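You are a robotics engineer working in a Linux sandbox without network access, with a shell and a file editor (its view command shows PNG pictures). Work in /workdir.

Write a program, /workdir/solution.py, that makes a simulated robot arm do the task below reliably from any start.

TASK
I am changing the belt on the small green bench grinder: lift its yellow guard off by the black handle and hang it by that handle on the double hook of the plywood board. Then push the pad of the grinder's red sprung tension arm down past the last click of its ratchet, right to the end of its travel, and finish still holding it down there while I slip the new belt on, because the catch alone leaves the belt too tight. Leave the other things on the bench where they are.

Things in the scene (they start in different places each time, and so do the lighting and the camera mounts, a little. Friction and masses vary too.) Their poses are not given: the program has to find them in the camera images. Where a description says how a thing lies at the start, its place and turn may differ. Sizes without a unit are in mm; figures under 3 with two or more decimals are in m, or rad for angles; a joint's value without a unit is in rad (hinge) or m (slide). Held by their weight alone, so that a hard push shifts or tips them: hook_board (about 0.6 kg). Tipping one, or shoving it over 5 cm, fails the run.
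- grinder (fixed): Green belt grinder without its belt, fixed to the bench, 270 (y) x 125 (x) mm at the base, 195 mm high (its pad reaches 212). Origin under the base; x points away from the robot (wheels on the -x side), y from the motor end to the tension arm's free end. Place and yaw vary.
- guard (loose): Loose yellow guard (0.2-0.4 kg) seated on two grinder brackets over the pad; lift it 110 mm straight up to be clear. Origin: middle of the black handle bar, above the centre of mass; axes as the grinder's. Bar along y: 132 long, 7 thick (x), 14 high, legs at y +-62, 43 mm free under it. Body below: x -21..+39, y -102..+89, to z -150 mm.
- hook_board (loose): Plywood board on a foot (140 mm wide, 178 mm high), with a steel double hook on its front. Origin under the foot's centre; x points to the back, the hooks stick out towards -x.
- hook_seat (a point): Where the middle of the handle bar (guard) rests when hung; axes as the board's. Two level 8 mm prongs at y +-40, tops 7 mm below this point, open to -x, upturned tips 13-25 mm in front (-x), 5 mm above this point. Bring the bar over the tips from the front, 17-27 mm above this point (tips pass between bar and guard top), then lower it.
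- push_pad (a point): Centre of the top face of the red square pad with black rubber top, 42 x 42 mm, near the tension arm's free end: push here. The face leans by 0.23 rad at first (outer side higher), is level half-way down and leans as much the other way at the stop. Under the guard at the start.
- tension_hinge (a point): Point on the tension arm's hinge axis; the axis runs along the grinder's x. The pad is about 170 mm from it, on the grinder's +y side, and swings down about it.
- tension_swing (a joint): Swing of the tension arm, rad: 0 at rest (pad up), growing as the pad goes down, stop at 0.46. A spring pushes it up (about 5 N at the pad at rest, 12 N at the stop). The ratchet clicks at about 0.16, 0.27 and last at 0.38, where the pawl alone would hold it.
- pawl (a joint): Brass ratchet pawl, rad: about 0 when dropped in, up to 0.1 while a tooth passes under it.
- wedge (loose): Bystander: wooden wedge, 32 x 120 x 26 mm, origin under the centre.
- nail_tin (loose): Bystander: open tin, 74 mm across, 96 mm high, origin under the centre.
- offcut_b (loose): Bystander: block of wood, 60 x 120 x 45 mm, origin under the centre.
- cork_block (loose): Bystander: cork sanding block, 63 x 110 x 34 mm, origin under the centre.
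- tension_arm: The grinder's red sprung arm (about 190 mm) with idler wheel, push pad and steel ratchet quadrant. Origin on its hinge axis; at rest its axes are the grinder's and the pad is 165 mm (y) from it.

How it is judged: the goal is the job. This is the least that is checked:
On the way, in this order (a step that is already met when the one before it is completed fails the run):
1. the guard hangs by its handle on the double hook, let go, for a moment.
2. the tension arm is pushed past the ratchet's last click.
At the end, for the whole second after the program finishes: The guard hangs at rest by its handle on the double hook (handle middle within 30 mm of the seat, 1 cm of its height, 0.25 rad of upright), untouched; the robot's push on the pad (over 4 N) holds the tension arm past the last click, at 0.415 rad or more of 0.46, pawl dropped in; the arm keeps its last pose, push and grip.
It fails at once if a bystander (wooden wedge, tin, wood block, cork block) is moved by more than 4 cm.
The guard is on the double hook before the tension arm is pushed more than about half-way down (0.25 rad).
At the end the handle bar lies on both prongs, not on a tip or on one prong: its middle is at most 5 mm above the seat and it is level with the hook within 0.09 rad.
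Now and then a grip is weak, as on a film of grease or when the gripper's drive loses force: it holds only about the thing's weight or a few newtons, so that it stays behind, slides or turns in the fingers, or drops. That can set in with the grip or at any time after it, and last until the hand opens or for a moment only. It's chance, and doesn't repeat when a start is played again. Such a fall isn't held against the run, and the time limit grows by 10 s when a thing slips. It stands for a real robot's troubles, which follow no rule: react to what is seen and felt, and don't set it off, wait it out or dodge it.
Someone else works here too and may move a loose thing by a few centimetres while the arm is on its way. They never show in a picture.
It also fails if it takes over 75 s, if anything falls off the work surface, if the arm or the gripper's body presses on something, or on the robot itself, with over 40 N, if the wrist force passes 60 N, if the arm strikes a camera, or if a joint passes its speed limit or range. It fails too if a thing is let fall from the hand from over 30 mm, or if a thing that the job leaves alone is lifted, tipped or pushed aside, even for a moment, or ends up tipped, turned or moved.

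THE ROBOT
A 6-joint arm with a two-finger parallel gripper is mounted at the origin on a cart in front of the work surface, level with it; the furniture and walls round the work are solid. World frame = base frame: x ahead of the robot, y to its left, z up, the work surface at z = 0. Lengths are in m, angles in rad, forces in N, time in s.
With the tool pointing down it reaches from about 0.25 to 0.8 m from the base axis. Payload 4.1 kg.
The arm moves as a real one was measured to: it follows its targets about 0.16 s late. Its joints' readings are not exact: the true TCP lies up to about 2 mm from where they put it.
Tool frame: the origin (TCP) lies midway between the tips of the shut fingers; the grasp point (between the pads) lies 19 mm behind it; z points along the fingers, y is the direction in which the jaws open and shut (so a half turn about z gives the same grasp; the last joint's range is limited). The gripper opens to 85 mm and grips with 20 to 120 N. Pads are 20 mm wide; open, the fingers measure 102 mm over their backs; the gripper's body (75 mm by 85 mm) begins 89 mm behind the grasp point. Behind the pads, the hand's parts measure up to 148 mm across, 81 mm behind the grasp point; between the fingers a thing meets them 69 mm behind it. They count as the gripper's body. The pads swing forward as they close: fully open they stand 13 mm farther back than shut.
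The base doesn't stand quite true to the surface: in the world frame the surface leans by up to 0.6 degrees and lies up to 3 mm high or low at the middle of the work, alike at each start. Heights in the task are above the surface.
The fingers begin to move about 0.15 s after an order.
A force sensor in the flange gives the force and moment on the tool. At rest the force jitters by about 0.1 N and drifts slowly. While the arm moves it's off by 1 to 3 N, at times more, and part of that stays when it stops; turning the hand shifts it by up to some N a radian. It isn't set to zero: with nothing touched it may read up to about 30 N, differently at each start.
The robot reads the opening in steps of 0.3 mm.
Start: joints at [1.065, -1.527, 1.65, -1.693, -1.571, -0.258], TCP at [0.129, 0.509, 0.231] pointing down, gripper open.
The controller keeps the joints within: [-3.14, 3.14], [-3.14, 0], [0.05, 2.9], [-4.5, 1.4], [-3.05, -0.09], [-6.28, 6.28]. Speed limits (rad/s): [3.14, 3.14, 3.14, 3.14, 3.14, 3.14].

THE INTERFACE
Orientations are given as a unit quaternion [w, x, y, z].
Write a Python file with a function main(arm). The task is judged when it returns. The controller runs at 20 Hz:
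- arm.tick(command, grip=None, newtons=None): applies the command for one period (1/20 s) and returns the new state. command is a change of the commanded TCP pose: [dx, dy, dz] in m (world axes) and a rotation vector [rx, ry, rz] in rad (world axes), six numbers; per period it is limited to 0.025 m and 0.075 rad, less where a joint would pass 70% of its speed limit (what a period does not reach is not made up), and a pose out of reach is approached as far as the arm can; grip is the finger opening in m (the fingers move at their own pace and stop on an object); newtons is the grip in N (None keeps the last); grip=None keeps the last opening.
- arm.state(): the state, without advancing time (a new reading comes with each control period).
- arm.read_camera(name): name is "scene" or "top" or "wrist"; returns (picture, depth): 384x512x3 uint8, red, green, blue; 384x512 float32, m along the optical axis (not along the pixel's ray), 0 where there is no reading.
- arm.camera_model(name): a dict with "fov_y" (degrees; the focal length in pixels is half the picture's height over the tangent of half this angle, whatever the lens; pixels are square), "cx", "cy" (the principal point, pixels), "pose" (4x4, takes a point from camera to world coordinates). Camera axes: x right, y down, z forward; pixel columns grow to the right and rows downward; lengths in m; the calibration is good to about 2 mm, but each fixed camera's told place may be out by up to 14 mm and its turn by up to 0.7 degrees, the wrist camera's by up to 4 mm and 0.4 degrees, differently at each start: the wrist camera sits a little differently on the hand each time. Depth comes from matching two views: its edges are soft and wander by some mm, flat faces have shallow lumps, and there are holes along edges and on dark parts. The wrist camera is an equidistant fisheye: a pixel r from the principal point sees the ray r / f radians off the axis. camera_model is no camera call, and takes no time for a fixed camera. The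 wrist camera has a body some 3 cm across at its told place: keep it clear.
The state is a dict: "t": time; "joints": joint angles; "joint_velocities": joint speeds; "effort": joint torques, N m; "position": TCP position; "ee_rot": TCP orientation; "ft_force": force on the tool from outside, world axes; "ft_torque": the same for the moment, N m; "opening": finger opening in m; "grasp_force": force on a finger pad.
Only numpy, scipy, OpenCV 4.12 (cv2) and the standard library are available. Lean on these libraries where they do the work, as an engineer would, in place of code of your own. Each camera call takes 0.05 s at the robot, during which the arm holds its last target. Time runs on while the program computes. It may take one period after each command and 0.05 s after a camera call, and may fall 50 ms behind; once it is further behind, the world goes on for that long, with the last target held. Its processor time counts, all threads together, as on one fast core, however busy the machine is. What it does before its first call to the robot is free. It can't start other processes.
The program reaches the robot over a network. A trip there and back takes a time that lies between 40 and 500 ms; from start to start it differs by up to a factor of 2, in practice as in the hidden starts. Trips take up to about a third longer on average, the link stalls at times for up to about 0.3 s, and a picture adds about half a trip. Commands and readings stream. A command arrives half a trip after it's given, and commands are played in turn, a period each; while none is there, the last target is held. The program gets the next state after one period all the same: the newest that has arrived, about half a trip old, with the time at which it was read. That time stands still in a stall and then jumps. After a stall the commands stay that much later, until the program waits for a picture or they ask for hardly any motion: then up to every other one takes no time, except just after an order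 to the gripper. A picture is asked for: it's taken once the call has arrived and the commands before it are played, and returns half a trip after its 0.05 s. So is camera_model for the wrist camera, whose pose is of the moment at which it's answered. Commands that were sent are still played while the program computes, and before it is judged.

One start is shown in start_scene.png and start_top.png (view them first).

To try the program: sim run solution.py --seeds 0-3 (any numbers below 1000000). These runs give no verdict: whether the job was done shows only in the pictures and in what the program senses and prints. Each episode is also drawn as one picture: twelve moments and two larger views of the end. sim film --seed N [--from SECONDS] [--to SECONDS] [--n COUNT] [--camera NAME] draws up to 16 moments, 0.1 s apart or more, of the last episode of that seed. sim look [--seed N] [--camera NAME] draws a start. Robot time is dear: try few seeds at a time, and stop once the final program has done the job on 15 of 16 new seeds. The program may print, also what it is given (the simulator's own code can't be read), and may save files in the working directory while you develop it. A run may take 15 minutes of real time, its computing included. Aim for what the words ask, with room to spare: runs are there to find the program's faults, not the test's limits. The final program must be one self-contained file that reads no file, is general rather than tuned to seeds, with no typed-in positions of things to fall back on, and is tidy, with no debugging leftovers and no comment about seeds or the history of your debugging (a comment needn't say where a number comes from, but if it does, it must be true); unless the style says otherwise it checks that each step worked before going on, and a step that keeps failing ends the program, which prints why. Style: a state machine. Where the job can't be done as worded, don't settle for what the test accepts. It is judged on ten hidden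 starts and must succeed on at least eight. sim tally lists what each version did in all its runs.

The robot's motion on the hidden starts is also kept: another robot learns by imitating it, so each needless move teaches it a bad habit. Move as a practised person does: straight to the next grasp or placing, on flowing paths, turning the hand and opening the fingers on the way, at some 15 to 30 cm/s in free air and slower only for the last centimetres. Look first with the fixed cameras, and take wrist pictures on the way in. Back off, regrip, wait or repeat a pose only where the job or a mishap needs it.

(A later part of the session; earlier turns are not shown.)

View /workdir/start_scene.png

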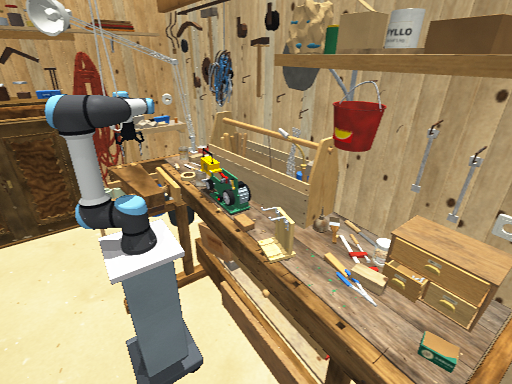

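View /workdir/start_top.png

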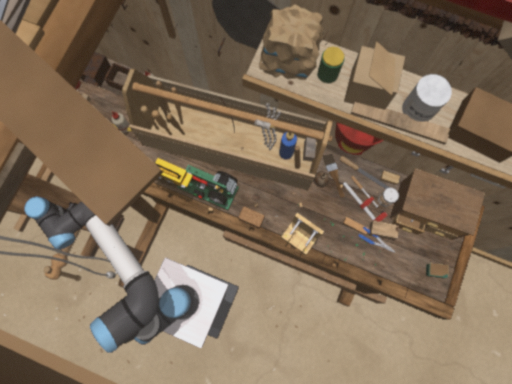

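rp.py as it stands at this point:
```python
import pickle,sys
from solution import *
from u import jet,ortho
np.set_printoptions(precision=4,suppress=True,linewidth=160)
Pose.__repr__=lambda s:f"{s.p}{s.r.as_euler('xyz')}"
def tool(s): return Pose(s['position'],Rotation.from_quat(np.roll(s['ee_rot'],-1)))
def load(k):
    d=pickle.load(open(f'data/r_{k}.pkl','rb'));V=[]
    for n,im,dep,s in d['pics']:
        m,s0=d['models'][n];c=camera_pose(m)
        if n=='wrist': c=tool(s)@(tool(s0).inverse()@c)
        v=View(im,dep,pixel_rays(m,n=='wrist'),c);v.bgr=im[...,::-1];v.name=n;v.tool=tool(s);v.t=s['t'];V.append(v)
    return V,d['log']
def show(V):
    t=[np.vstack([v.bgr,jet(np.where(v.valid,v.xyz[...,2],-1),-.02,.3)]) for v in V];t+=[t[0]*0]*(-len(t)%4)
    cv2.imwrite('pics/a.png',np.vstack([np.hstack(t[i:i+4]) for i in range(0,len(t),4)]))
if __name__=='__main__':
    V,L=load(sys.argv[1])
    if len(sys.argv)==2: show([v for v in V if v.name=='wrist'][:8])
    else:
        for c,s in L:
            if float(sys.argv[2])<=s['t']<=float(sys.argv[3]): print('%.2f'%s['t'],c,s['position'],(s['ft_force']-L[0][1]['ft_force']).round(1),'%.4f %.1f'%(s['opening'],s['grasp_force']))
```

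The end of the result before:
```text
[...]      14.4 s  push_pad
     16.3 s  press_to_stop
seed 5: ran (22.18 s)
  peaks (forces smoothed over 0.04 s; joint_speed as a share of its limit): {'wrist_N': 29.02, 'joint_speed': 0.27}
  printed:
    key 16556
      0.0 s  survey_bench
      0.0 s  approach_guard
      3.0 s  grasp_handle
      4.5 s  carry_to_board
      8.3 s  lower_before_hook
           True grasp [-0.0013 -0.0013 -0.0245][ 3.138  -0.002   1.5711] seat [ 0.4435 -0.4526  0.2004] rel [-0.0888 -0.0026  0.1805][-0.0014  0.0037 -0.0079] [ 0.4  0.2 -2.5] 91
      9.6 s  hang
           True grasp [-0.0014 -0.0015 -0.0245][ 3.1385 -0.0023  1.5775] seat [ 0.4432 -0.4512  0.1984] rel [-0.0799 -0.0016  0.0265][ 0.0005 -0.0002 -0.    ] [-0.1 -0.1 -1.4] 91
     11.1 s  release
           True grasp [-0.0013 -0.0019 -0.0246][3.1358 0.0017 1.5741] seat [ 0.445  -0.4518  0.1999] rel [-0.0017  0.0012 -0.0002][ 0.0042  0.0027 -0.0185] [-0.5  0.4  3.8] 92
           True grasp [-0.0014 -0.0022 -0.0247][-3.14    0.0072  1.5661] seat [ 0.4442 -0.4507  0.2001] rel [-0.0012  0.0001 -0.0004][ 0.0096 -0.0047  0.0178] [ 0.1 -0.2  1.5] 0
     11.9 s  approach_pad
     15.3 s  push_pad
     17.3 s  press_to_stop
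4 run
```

```bash
cd /workdir; python3 rp.py 89531 14.8 18.6; echo; python3 rp.py 35643 3.9 5.5;echo;  python3 rp.py 2979 9.6 11; python3 -c "
from rp import *
show(load(2979)[0][3:7]+[load(35643)[0][i] for i in(2,3,4,5)])
V=load(35643)[0];print(locate_guard(V[2]),locate_guard(V[5]))"
```

View /workdir/pics/a.png

```text
14.82 [0.5166 0.1567 0.2298] [0.5167 0.1445 0.2468] [ 0.9 -2.   0.6] 0.0000 0.0
14.88 [0.5166 0.1606 0.224 ] [0.5166 0.1459 0.2447] [ 1.2 -1.3 -0.1] 0.0000 0.0
14.93 [0.5165 0.1627 0.2194] [0.5167 0.1482 0.2417] [ 1.  -1.3  0.5] 0.0000 0.0
14.97 [0.5165 0.1637 0.2158] [0.5168 0.1506 0.2383] [ 0.  -0.8  0.3] 0.0000 0.0
15.03 [0.5165 0.1642 0.212 ] [0.5167 0.1546 0.2326] [ 1.1 -1.4 -0.1] 0.0000 0.0
15.07 [0.5166 0.1645 0.2082] [0.5167 0.1577 0.2276] [-0.2 -0.6 -0.8] 0.0000 0.0
15.12 [0.5166 0.1649 0.2043] [0.5166 0.1602 0.223 ] [ 1.1  0.2 -0.5] 0.0000 0.0
15.18 [0.5166 0.1656 0.2004] [0.5166 0.1619 0.2187] [ 0.8 -0.2 -1. ] 0.0000 0.0
15.22 [0.5166 0.1663 0.1966] [0.5166 0.163  0.2147] [ 0.7 -0.8  0. ] 0.0000 0.0
15.28 [0.5167 0.167  0.1927] [0.5167 0.1639 0.2108] [-0.  -1.   6.7] -0.0000 2.7
15.32 [0.5167 0.1676 0.1889] [0.5168 0.1648 0.2072] [-0.3  2.8  7.1] -0.0000 3.2
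15.38 [0.5167 0.168  0.185 ] [0.5169 0.1657 0.2035] [-0.3  3.9  8.4] -0.0000 3.4
15.43 [0.5167 0.1684 0.1811] [0.5169 0.1665 0.1997] [-0.5  5.7  9.1] -0.0000 3.6
15.47 [0.5167 0.1687 0.1772] [0.517  0.1673 0.1959] [-0.5  6.   8.7] -0.0000 3.7
15.53 [0.5168 0.169  0.1732] [0.5171 0.1679 0.1921] [-0.1  4.6  9.1] -0.0000 3.9
15.57 [0.5168 0.1692 0.1693] [0.5171 0.1684 0.1882] [0.  5.8 8.9] -0.0000 3.9
15.62 [0.5168 0.1692 0.1654] [0.5171 0.1689 0.1843] [-0.4  6.1  8.6] -0.0000 3.8
15.67 [0.5168 0.1691 0.1615] [0.5172 0.1692 0.1811] [0.9 6.4 9.3] -0.0000 4.4
15.72 [0.5168 0.169  0.1576] [0.5172 0.1697 0.1766] [ 0.4  6.9 10.3] -0.0000 4.6
15.77 [0.5167 0.1689 0.1537] [0.5173 0.17   0.1734] [-0.1  8.3 10. ] -0.0000 4.8
15.82 [0.5167 0.1686 0.1498] [0.5173 0.1702 0.1689] [0.  8.2 9.8] -0.0000 5.0
15.87 [0.5167 0.1681 0.1459] [0.5173 0.1703 0.1656] [ 1.3  9.8 11.1] -0.0000 5.2
15.93 [0.5167 0.1675 0.142 ] [0.5173 0.1703 0.1611] [ 1.  10.4 11.5] -0.0000 5.9
15.97 [0.5167 0.167  0.1381] [0.5174 0.1703 0.1572] [ 0.3 12.9 11.5] -0.0000 6.2
15.98 [0.5166 0.1666 0.1353] [0.5174 0.1703 0.1566] [ 0.2 10.8 11.2] -0.0000 6.1
16.07 [0.5166 0.1664 0.1343] [0.5174 0.1699 0.1495] [ 0.2 12.3 11.4] -0.0000 6.3
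16.12 [0.5166 0.1664 0.1343] [0.5173 0.1695 0.1463] [ 2.  12.8 10. ] -0.0000 6.2
16.16 [0.5166 0.1664 0.1343] [0.5173 0.1692 0.1436] [ 1.9 13.5 10.6] -0.0000 6.5
16.22 [0.5166 0.1664 0.1343] [0.5173 0.169  0.1409] [ 1.2 14.7 10.9] -0.0000 6.8
16.27 [0.5166 0.1664 0.1343] [0.5173 0.1687 0.1386] [ 1.4 13.8 10.7] -0.0000 6.8
16.32 [0.5166 0.1664 0.1361] [0.5173 0.1686 0.1373] [ 1.9 14.4 10.7] -0.0000 6.9
16.37 [0.5166 0.1664 0.1356] [0.5173 0.1685 0.1365] [ 2.2 14.6 10.9] -0.0000 6.9
16.43 [0.5166 0.1664 0.1351] [0.5173 0.1684 0.136 ] [ 1.9 14.7 11.2] -0.0000 7.0
16.48 [0.5166 0.1664 0.1346] [0.5173 0.1684 0.1361] [ 1.7 15.  11.4] -0.0000 6.9
16.52 [0.5166 0.1664 0.1341] [0.5173 0.1684 0.1364] [ 1.4 15.1 11.5] -0.0000 6.9
16.57 [0.5166 0.1664 0.1339] [0.5173 0.1685 0.1365] [ 1.9 15.  11.4] -0.0000 7.0
16.62 [0.5166 0.1664 0.134 ] [0.5173 0.1684 0.1363] [ 2.2 14.9 11.4] -0.0000 7.0
16.68 [0.5166 0.1664 0.1338] [0.5173 0.1684 0.136 ] [ 1.8 14.6 11.5] -0.0000 7.0
16.73 [0.5166 0.1664 0.1335] [0.5173 0.1684 0.1356] [ 2.  14.7 10.9] -0.0000 7.0
16.77 [0.5166 0.1664 0.1331] [0.5173 0.1684 0.1354] [ 2.5 14.9 11.2] -0.0000 7.0
16.82 [0.5166 0.1664 0.1329] [0.5173 0.1684 0.1352] [ 1.8 14.8 11.5] -0.0000 7.0
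16.88 [0.5166 0.1664 0.1327] [0.5173 0.1684 0.135 ] [ 1.9 14.6 11.4] -0.0000 7.0
16.92 [0.5166 0.1664 0.1325] [0.5173 0.1684 0.1348] [ 2.  14.4 11.3] -0.0000 7.0
16.96 [0.5166 0.1664 0.1323] [0.5173 0.1683 0.1346] [ 1.5 14.4 11.9] -0.0000 7.0
17.02 [0.5166 0.1664 0.1321] [0.5173 0.1683 0.1343] [ 1.7 14.3 11.5] -0.0000 7.0
17.07 [0.5166 0.1664 0.1318] [0.5173 0.1683 0.1341] [ 1.7 14.2 11.7] -0.0000 7.0
17.12 [0.5166 0.1664 0.1316] [0.5173 0.1683 0.1339] [ 1.1 14.  11.7] -0.0000 7.0
17.18 [0.5166 0.1664 0.1314] [0.5173 0.1683 0.1337] [ 1.3 14.  11.6] -0.0000 7.0
17.22 [0.5166 0.1664 0.1312] [0.5173 0.1683 0.1335] [ 1.6 13.9 11.8] -0.0000 7.0
17.27 [0.5166 0.1664 0.131 ] [0.5173 0.1682 0.1332] [ 1.4 13.4 11.4] -0.0000 7.0
17.32 [0.5166 0.1664 0.1307] [0.5173 0.1682 0.133 ] [ 1.4 13.8 12. ] -0.0000 7.0
17.38 [0.5166 0.1664 0.1305] [0.5173 0.1682 0.1327] [ 1.5 13.7 11.8] -0.0000 7.0
17.42 [0.5166 0.1664 0.1302] [0.5173 0.1682 0.1325] [ 1.8 13.2 11.7] -0.0000 7.0
17.48 [0.5166 0.1664 0.13  ] [0.5174 0.1682 0.1324] [ 1.  13.5 14.3] -0.0000 8.4
17.51 [0.5166 0.1664 0.1299] [0.5174 0.1682 0.1323] [ 0.5 13.7 16. ] -0.0000 9.0
17.57 [0.5166 0.1664 0.1298] [0.5174 0.1682 0.1321] [-0.2 13.8 18.4] -0.0000 10.2
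17.62 [0.5166 0.1664 0.1296] [0.5175 0.1682 0.132 ] [-1.2 13.4 19.9] -0.0000 11.1
17.68 [0.5166 0.1664 0.1296] [0.5175 0.1682 0.1319] [-1.6 13.3 21.8] -0.0000 11.9
17.73 [0.5166 0.1664 0.1296] [0.5175 0.1683 0.1319] [-2.4 13.6 22.7] -0.0000 12.5
17.77 [0.5166 0.1664 0.1296] [0.5176 0.1683 0.1318] [-2.4 13.5 24.1] -0.0000 13.0
17.82 [0.5166 0.1664 0.1296] [0.5176 0.1683 0.1317] [-3.  13.5 25. ] -0.0000 13.4
17.88 [0.5166 0.1664 0.1296] [0.5176 0.1683 0.1317] [-3.5 13.3 24.9] -0.0000 13.6
17.93 [0.5166 0.1664 0.1296] [0.5176 0.1683 0.1317] [-3.3 13.4 25.5] -0.0000 13.6
17.98 [0.5166 0.1664 0.1296] [0.5176 0.1683 0.1317] [-3.3 13.6 25.2] -0.0000 13.7
18.02 [0.5166 0.1664 0.1296] [0.5176 0.1683 0.1317] [-3.3 13.7 25.3] -0.0000 13.7
18.07 [0.5166 0.1664 0.1296] [0.5176 0.1683 0.1317] [-3.2 13.4 25.4] -0.0000 13.7
18.12 [0.5166 0.1664 0.1296] [0.5176 0.1683 0.1317] [-3.2 13.6 25.3] -0.0000 13.7
18.17 [0.5166 0.1664 0.1296] [0.5176 0.1683 0.1317] [-3.3 13.5 25.4] -0.0000 13.7
18.22 [0.5166 0.1664 0.1296] [0.5176 0.1683 0.1317] [-3.2 13.2 25.3] -0.0000 13.7
18.26 [0.5166 0.1664 0.1296] [0.5176 0.1683 0.1317] [-3.2 13.4 25.5] -0.0000 13.7
18.32 [0.5166 0.1664 0.1296] [0.5176 0.1683 0.1317] [-3.4 13.5 25.4] -0.0000 13.7
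18.38 [0.5166 0.1664 0.1296] [0.5176 0.1683 0.1317] [-3.4 13.3 25.4] -0.0000 13.7
18.43 [0.5166 0.1664 0.1296] [0.5176 0.1683 0.1317] [-3.3 13.6 25.3] -0.0000 13.7
18.47 [0.5166 0.1664 0.1296] [0.5176 0.1683 0.1317] [-3.3 13.5 25.3] -0.0000 13.7
18.52 [0.5166 0.1664 0.1296] [0.5176 0.1683 0.1317] [-3.6 13.  25.2] -0.0000 13.7
18.57 [0.5166 0.1664 0.1296] [0.5176 0.1683 0.1317] [-3.3 13.1 25.4] -0.0000 13.7

3.92 [0.4442 0.2187 0.2547] [0.4442 0.2187 0.2562] [-0.2  0.1  0. ] 0.0450 0.0
3.98 [0.4442 0.2187 0.2547] [0.4442 0.2187 0.2554] [-0.5 -0.4  0.1] 0.0380 0.0
4.01 [0.4442 0.2187 0.2547] [0.4442 0.2187 0.2552] [-0.3 -0.4  0. ] 0.0327 0.0
4.08 [0.4442 0.2187 0.2547] [0.4442 0.2187 0.2549] [-0.8 -0.2 -0.1] 0.0228 0.0
4.12 [0.4442 0.2187 0.2547] [0.4442 0.2187 0.2548] [-0.7 -0.2  0.1] 0.0155 0.0
4.17 [0.4442 0.2187 0.2547] [0.4442 0.2187 0.2548] [-0.5 -0.1  0.2] 0.0091 0.0
4.22 [0.4442 0.2187 0.2547] [0.4443 0.2188 0.2549] [-0.1 -0.   0.4] 0.0026 88.4
4.27 [0.4442 0.2187 0.2547] [0.4443 0.2188 0.2549] [-0.8  0.   2.4] 0.0026 88.3
4.33 [0.4442 0.2187 0.2557] [0.4443 0.2188 0.2549] [-1.3 -0.4  2.4] 0.0026 88.3
4.38 [0.4442 0.2187 0.2586] [0.4443 0.2188 0.2549] [-1.1 -0.5  2.5] 0.0026 88.3
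4.42 [0.4442 0.2187 0.2633] [0.4443 0.2188 0.2549] [-1.1 -0.   1.7] 0.0026 88.6
4.47 [0.4442 0.2187 0.2682] [0.4442 0.2187 0.255 ] [-0.6 -0.  -1.9] 0.0061 19.5
4.53 [0.4442 0.2187 0.2731] [0.4441 0.2187 0.2558] [-1.  -0.1 -1.1] 0.0067 5.3
4.58 [0.4442 0.2187 0.2786] [0.4441 0.2187 0.2579] [-1.   0.2 -1.4] 0.0067 5.0
4.62 [0.4442 0.2187 0.2859] [0.4441 0.2187 0.2606] [-0.9 -0.2 -1.9] 0.0067 4.7
4.67 [0.4442 0.2187 0.2951] [0.4441 0.2187 0.2652] [-0.9 -0.  -1.5] 0.0067 4.2
4.72 [0.4443 0.2187 0.3063] [0.4442 0.2187 0.269 ] [-0.8  0.5 -2.1] 0.0067 5.0
4.75 [0.4443 0.2186 0.3195] [0.4442 0.2187 0.2724] [-0.4 -0.1 -2. ] 0.0064 5.6
4.82 [0.4443 0.2186 0.3333] [0.4442 0.2187 0.2805] [-1.4  0.6 -2.8] 0.0064 5.7
4.87 [0.4443 0.2186 0.3463] [0.4443 0.2187 0.2884] [-0.9  0.9 -2.6] 0.0020 0.0
4.92 [0.4443 0.2185 0.3574] [0.4444 0.2187 0.2998] [ 0.3 -0.2 -3.4] 0.0000 0.0
4.97 [0.4443 0.2185 0.3574] [0.4446 0.2187 0.3112] [-1.2  0.1 -1.7] 0.0000 0.0
5.03 [0.4443 0.2185 0.3574] [0.4447 0.2187 0.3235] [ 1.  -0.5 -1.7] 0.0000 0.0
5.08 [0.4443 0.2185 0.3574] [0.4449 0.2187 0.3356] [ 1.5 -1.7  0.6] 0.0000 0.0
5.12 [0.4443 0.2185 0.3574] [0.445  0.2187 0.3452] [ 0.3 -0.8  1. ] 0.0000 0.0
5.17 [0.4443 0.2185 0.3574] [0.4449 0.2187 0.3508] [-0.5 -1.   0.1] 0.0000 0.0
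5.22 [0.4443 0.2185 0.3574] [0.4447 0.2186 0.3539] [-0.6 -1.3 -0.3] 0.0000 0.0
5.27 [0.4443 0.2185 0.3574] [0.4445 0.2186 0.3553] [ 0.  -0.4 -1.1] 0.0000 0.0
5.33 [0.4443 0.2185 0.3574] [0.4444 0.2186 0.3564] [-0.1 -0.3 -0.8] 0.0000 0.0
5.38 [0.4443 0.2185 0.3574] [0.4444 0.2186 0.3568] [-0.4 -0.4 -1.1] 0.0000 0.0
5.42 [0.4443 0.2185 0.3574] [0.4443 0.2186 0.3571] [-0.5 -0.3 -0.9] 0.0000 0.0
5.46 [0.4443 0.2185 0.3574] [0.4443 0.2186 0.3572] [-0.4 -0.4 -0.8] 0.0000 0.0

9.62 [ 0.4823 -0.3035  0.1975] [ 0.4552 -0.2995  0.1999] [-0.7 -0.4 -2.7] 0.0026 91.6
9.62 [ 0.4839 -0.3037  0.1959] [ 0.4552 -0.2995  0.1999] [-0.7 -0.4 -2.7] 0.0026 91.6
9.62 [ 0.485  -0.3039  0.194 ] [ 0.4552 -0.2995  0.1999] [-0.7 -0.4 -2.7] 0.0026 91.6
9.78 [ 0.4857 -0.304   0.1918] [ 0.4747 -0.3024  0.1988] [ 0.5 -0.9 -2.3] 0.0026 91.6
9.82 [ 0.486  -0.304   0.1892] [ 0.4781 -0.3029  0.1981] [ 0.5 -0.6 -2.5] 0.0026 91.6
9.88 [ 0.486  -0.3041  0.1863] [ 0.4804 -0.3032  0.1973] [-0.4  0.1 -2.2] 0.0026 91.6
9.93 [ 0.486  -0.3041  0.1834] [ 0.4821 -0.3034  0.1962] [-0.7 -0.7 -1.8] 0.0026 91.6
9.97 [ 0.486  -0.3041  0.1805] [ 0.4835 -0.3036  0.1947] [ 0.2 -0.8 -1.2] 0.0026 91.6
10.03 [ 0.486  -0.3041  0.1778] [ 0.4846 -0.3038  0.1924] [-0.4  0.6 -0.8] 0.0026 91.6
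10.07 [ 0.486  -0.3041  0.1769] [ 0.4852 -0.3039  0.1905] [-0.1 -0.4 -1.4] 0.0026 91.6
10.12 [ 0.486  -0.3041  0.1769] [ 0.4855 -0.3039  0.1879] [ 0.3 -0.6 -1.6] 0.0026 91.6
10.18 [ 0.486  -0.3041  0.1769] [ 0.4858 -0.304   0.1848] [-0.6 -0.8 -1.8] 0.0026 91.6
10.23 [ 0.486  -0.3041  0.1769] [ 0.4859 -0.304   0.1821] [-0.5 -0.7 -1.7] 0.0026 91.6
10.28 [ 0.486  -0.3041  0.1769] [ 0.4859 -0.3039  0.1802] [ 0.1 -0.4 -2.5] 0.0026 91.6
10.49 [ 0.486  -0.3041  0.1769] [ 0.4859 -0.304   0.1769] [-0.4 -0.3 -1. ] 0.0026 91.6
10.54 [ 0.486  -0.3041  0.1769] [ 0.486  -0.304   0.1769] [-0.3 -0.1 -0.6] 0.0026 91.7
10.59 [ 0.486  -0.3041  0.1769] [ 0.486  -0.304   0.1768] [-0.3 -0.1 -0. ] 0.0026 91.7
10.65 [ 0.486  -0.3041  0.1769] [ 0.486  -0.304   0.1768] [-0.3 -0.  -0.2] 0.0026 91.7
10.68 [ 0.486  -0.3041  0.1769] [ 0.486  -0.304   0.1768] [-0.1  0.1 -1.3] 0.0053 38.4
10.73 [ 0.486  -0.3041  0.1769] [ 0.486  -0.304   0.1768] [-0.1  0.1  0.5] 0.0123 0.0
10.79 [ 0.486  -0.3041  0.1769] [ 0.486  -0.3041  0.1769] [-0.1 -0.2  0.5] 0.0210 0.0
10.84 [ 0.486  -0.3041  0.1769] [ 0.486  -0.3041  0.1769] [-0.1 -0.2  0.4] 0.0286 0.0
10.90 [ 0.486  -0.3041  0.1769] [ 0.486  -0.3041  0.1769] [ 0.1 -0.1  0.6] 0.0374 0.0
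[0.4443 0.2185 0.2797][ 0.0099  0.0055 -0.1224] [0.4442 0.2196 0.2798][ 0.01    0.0087 -0.1217]
```

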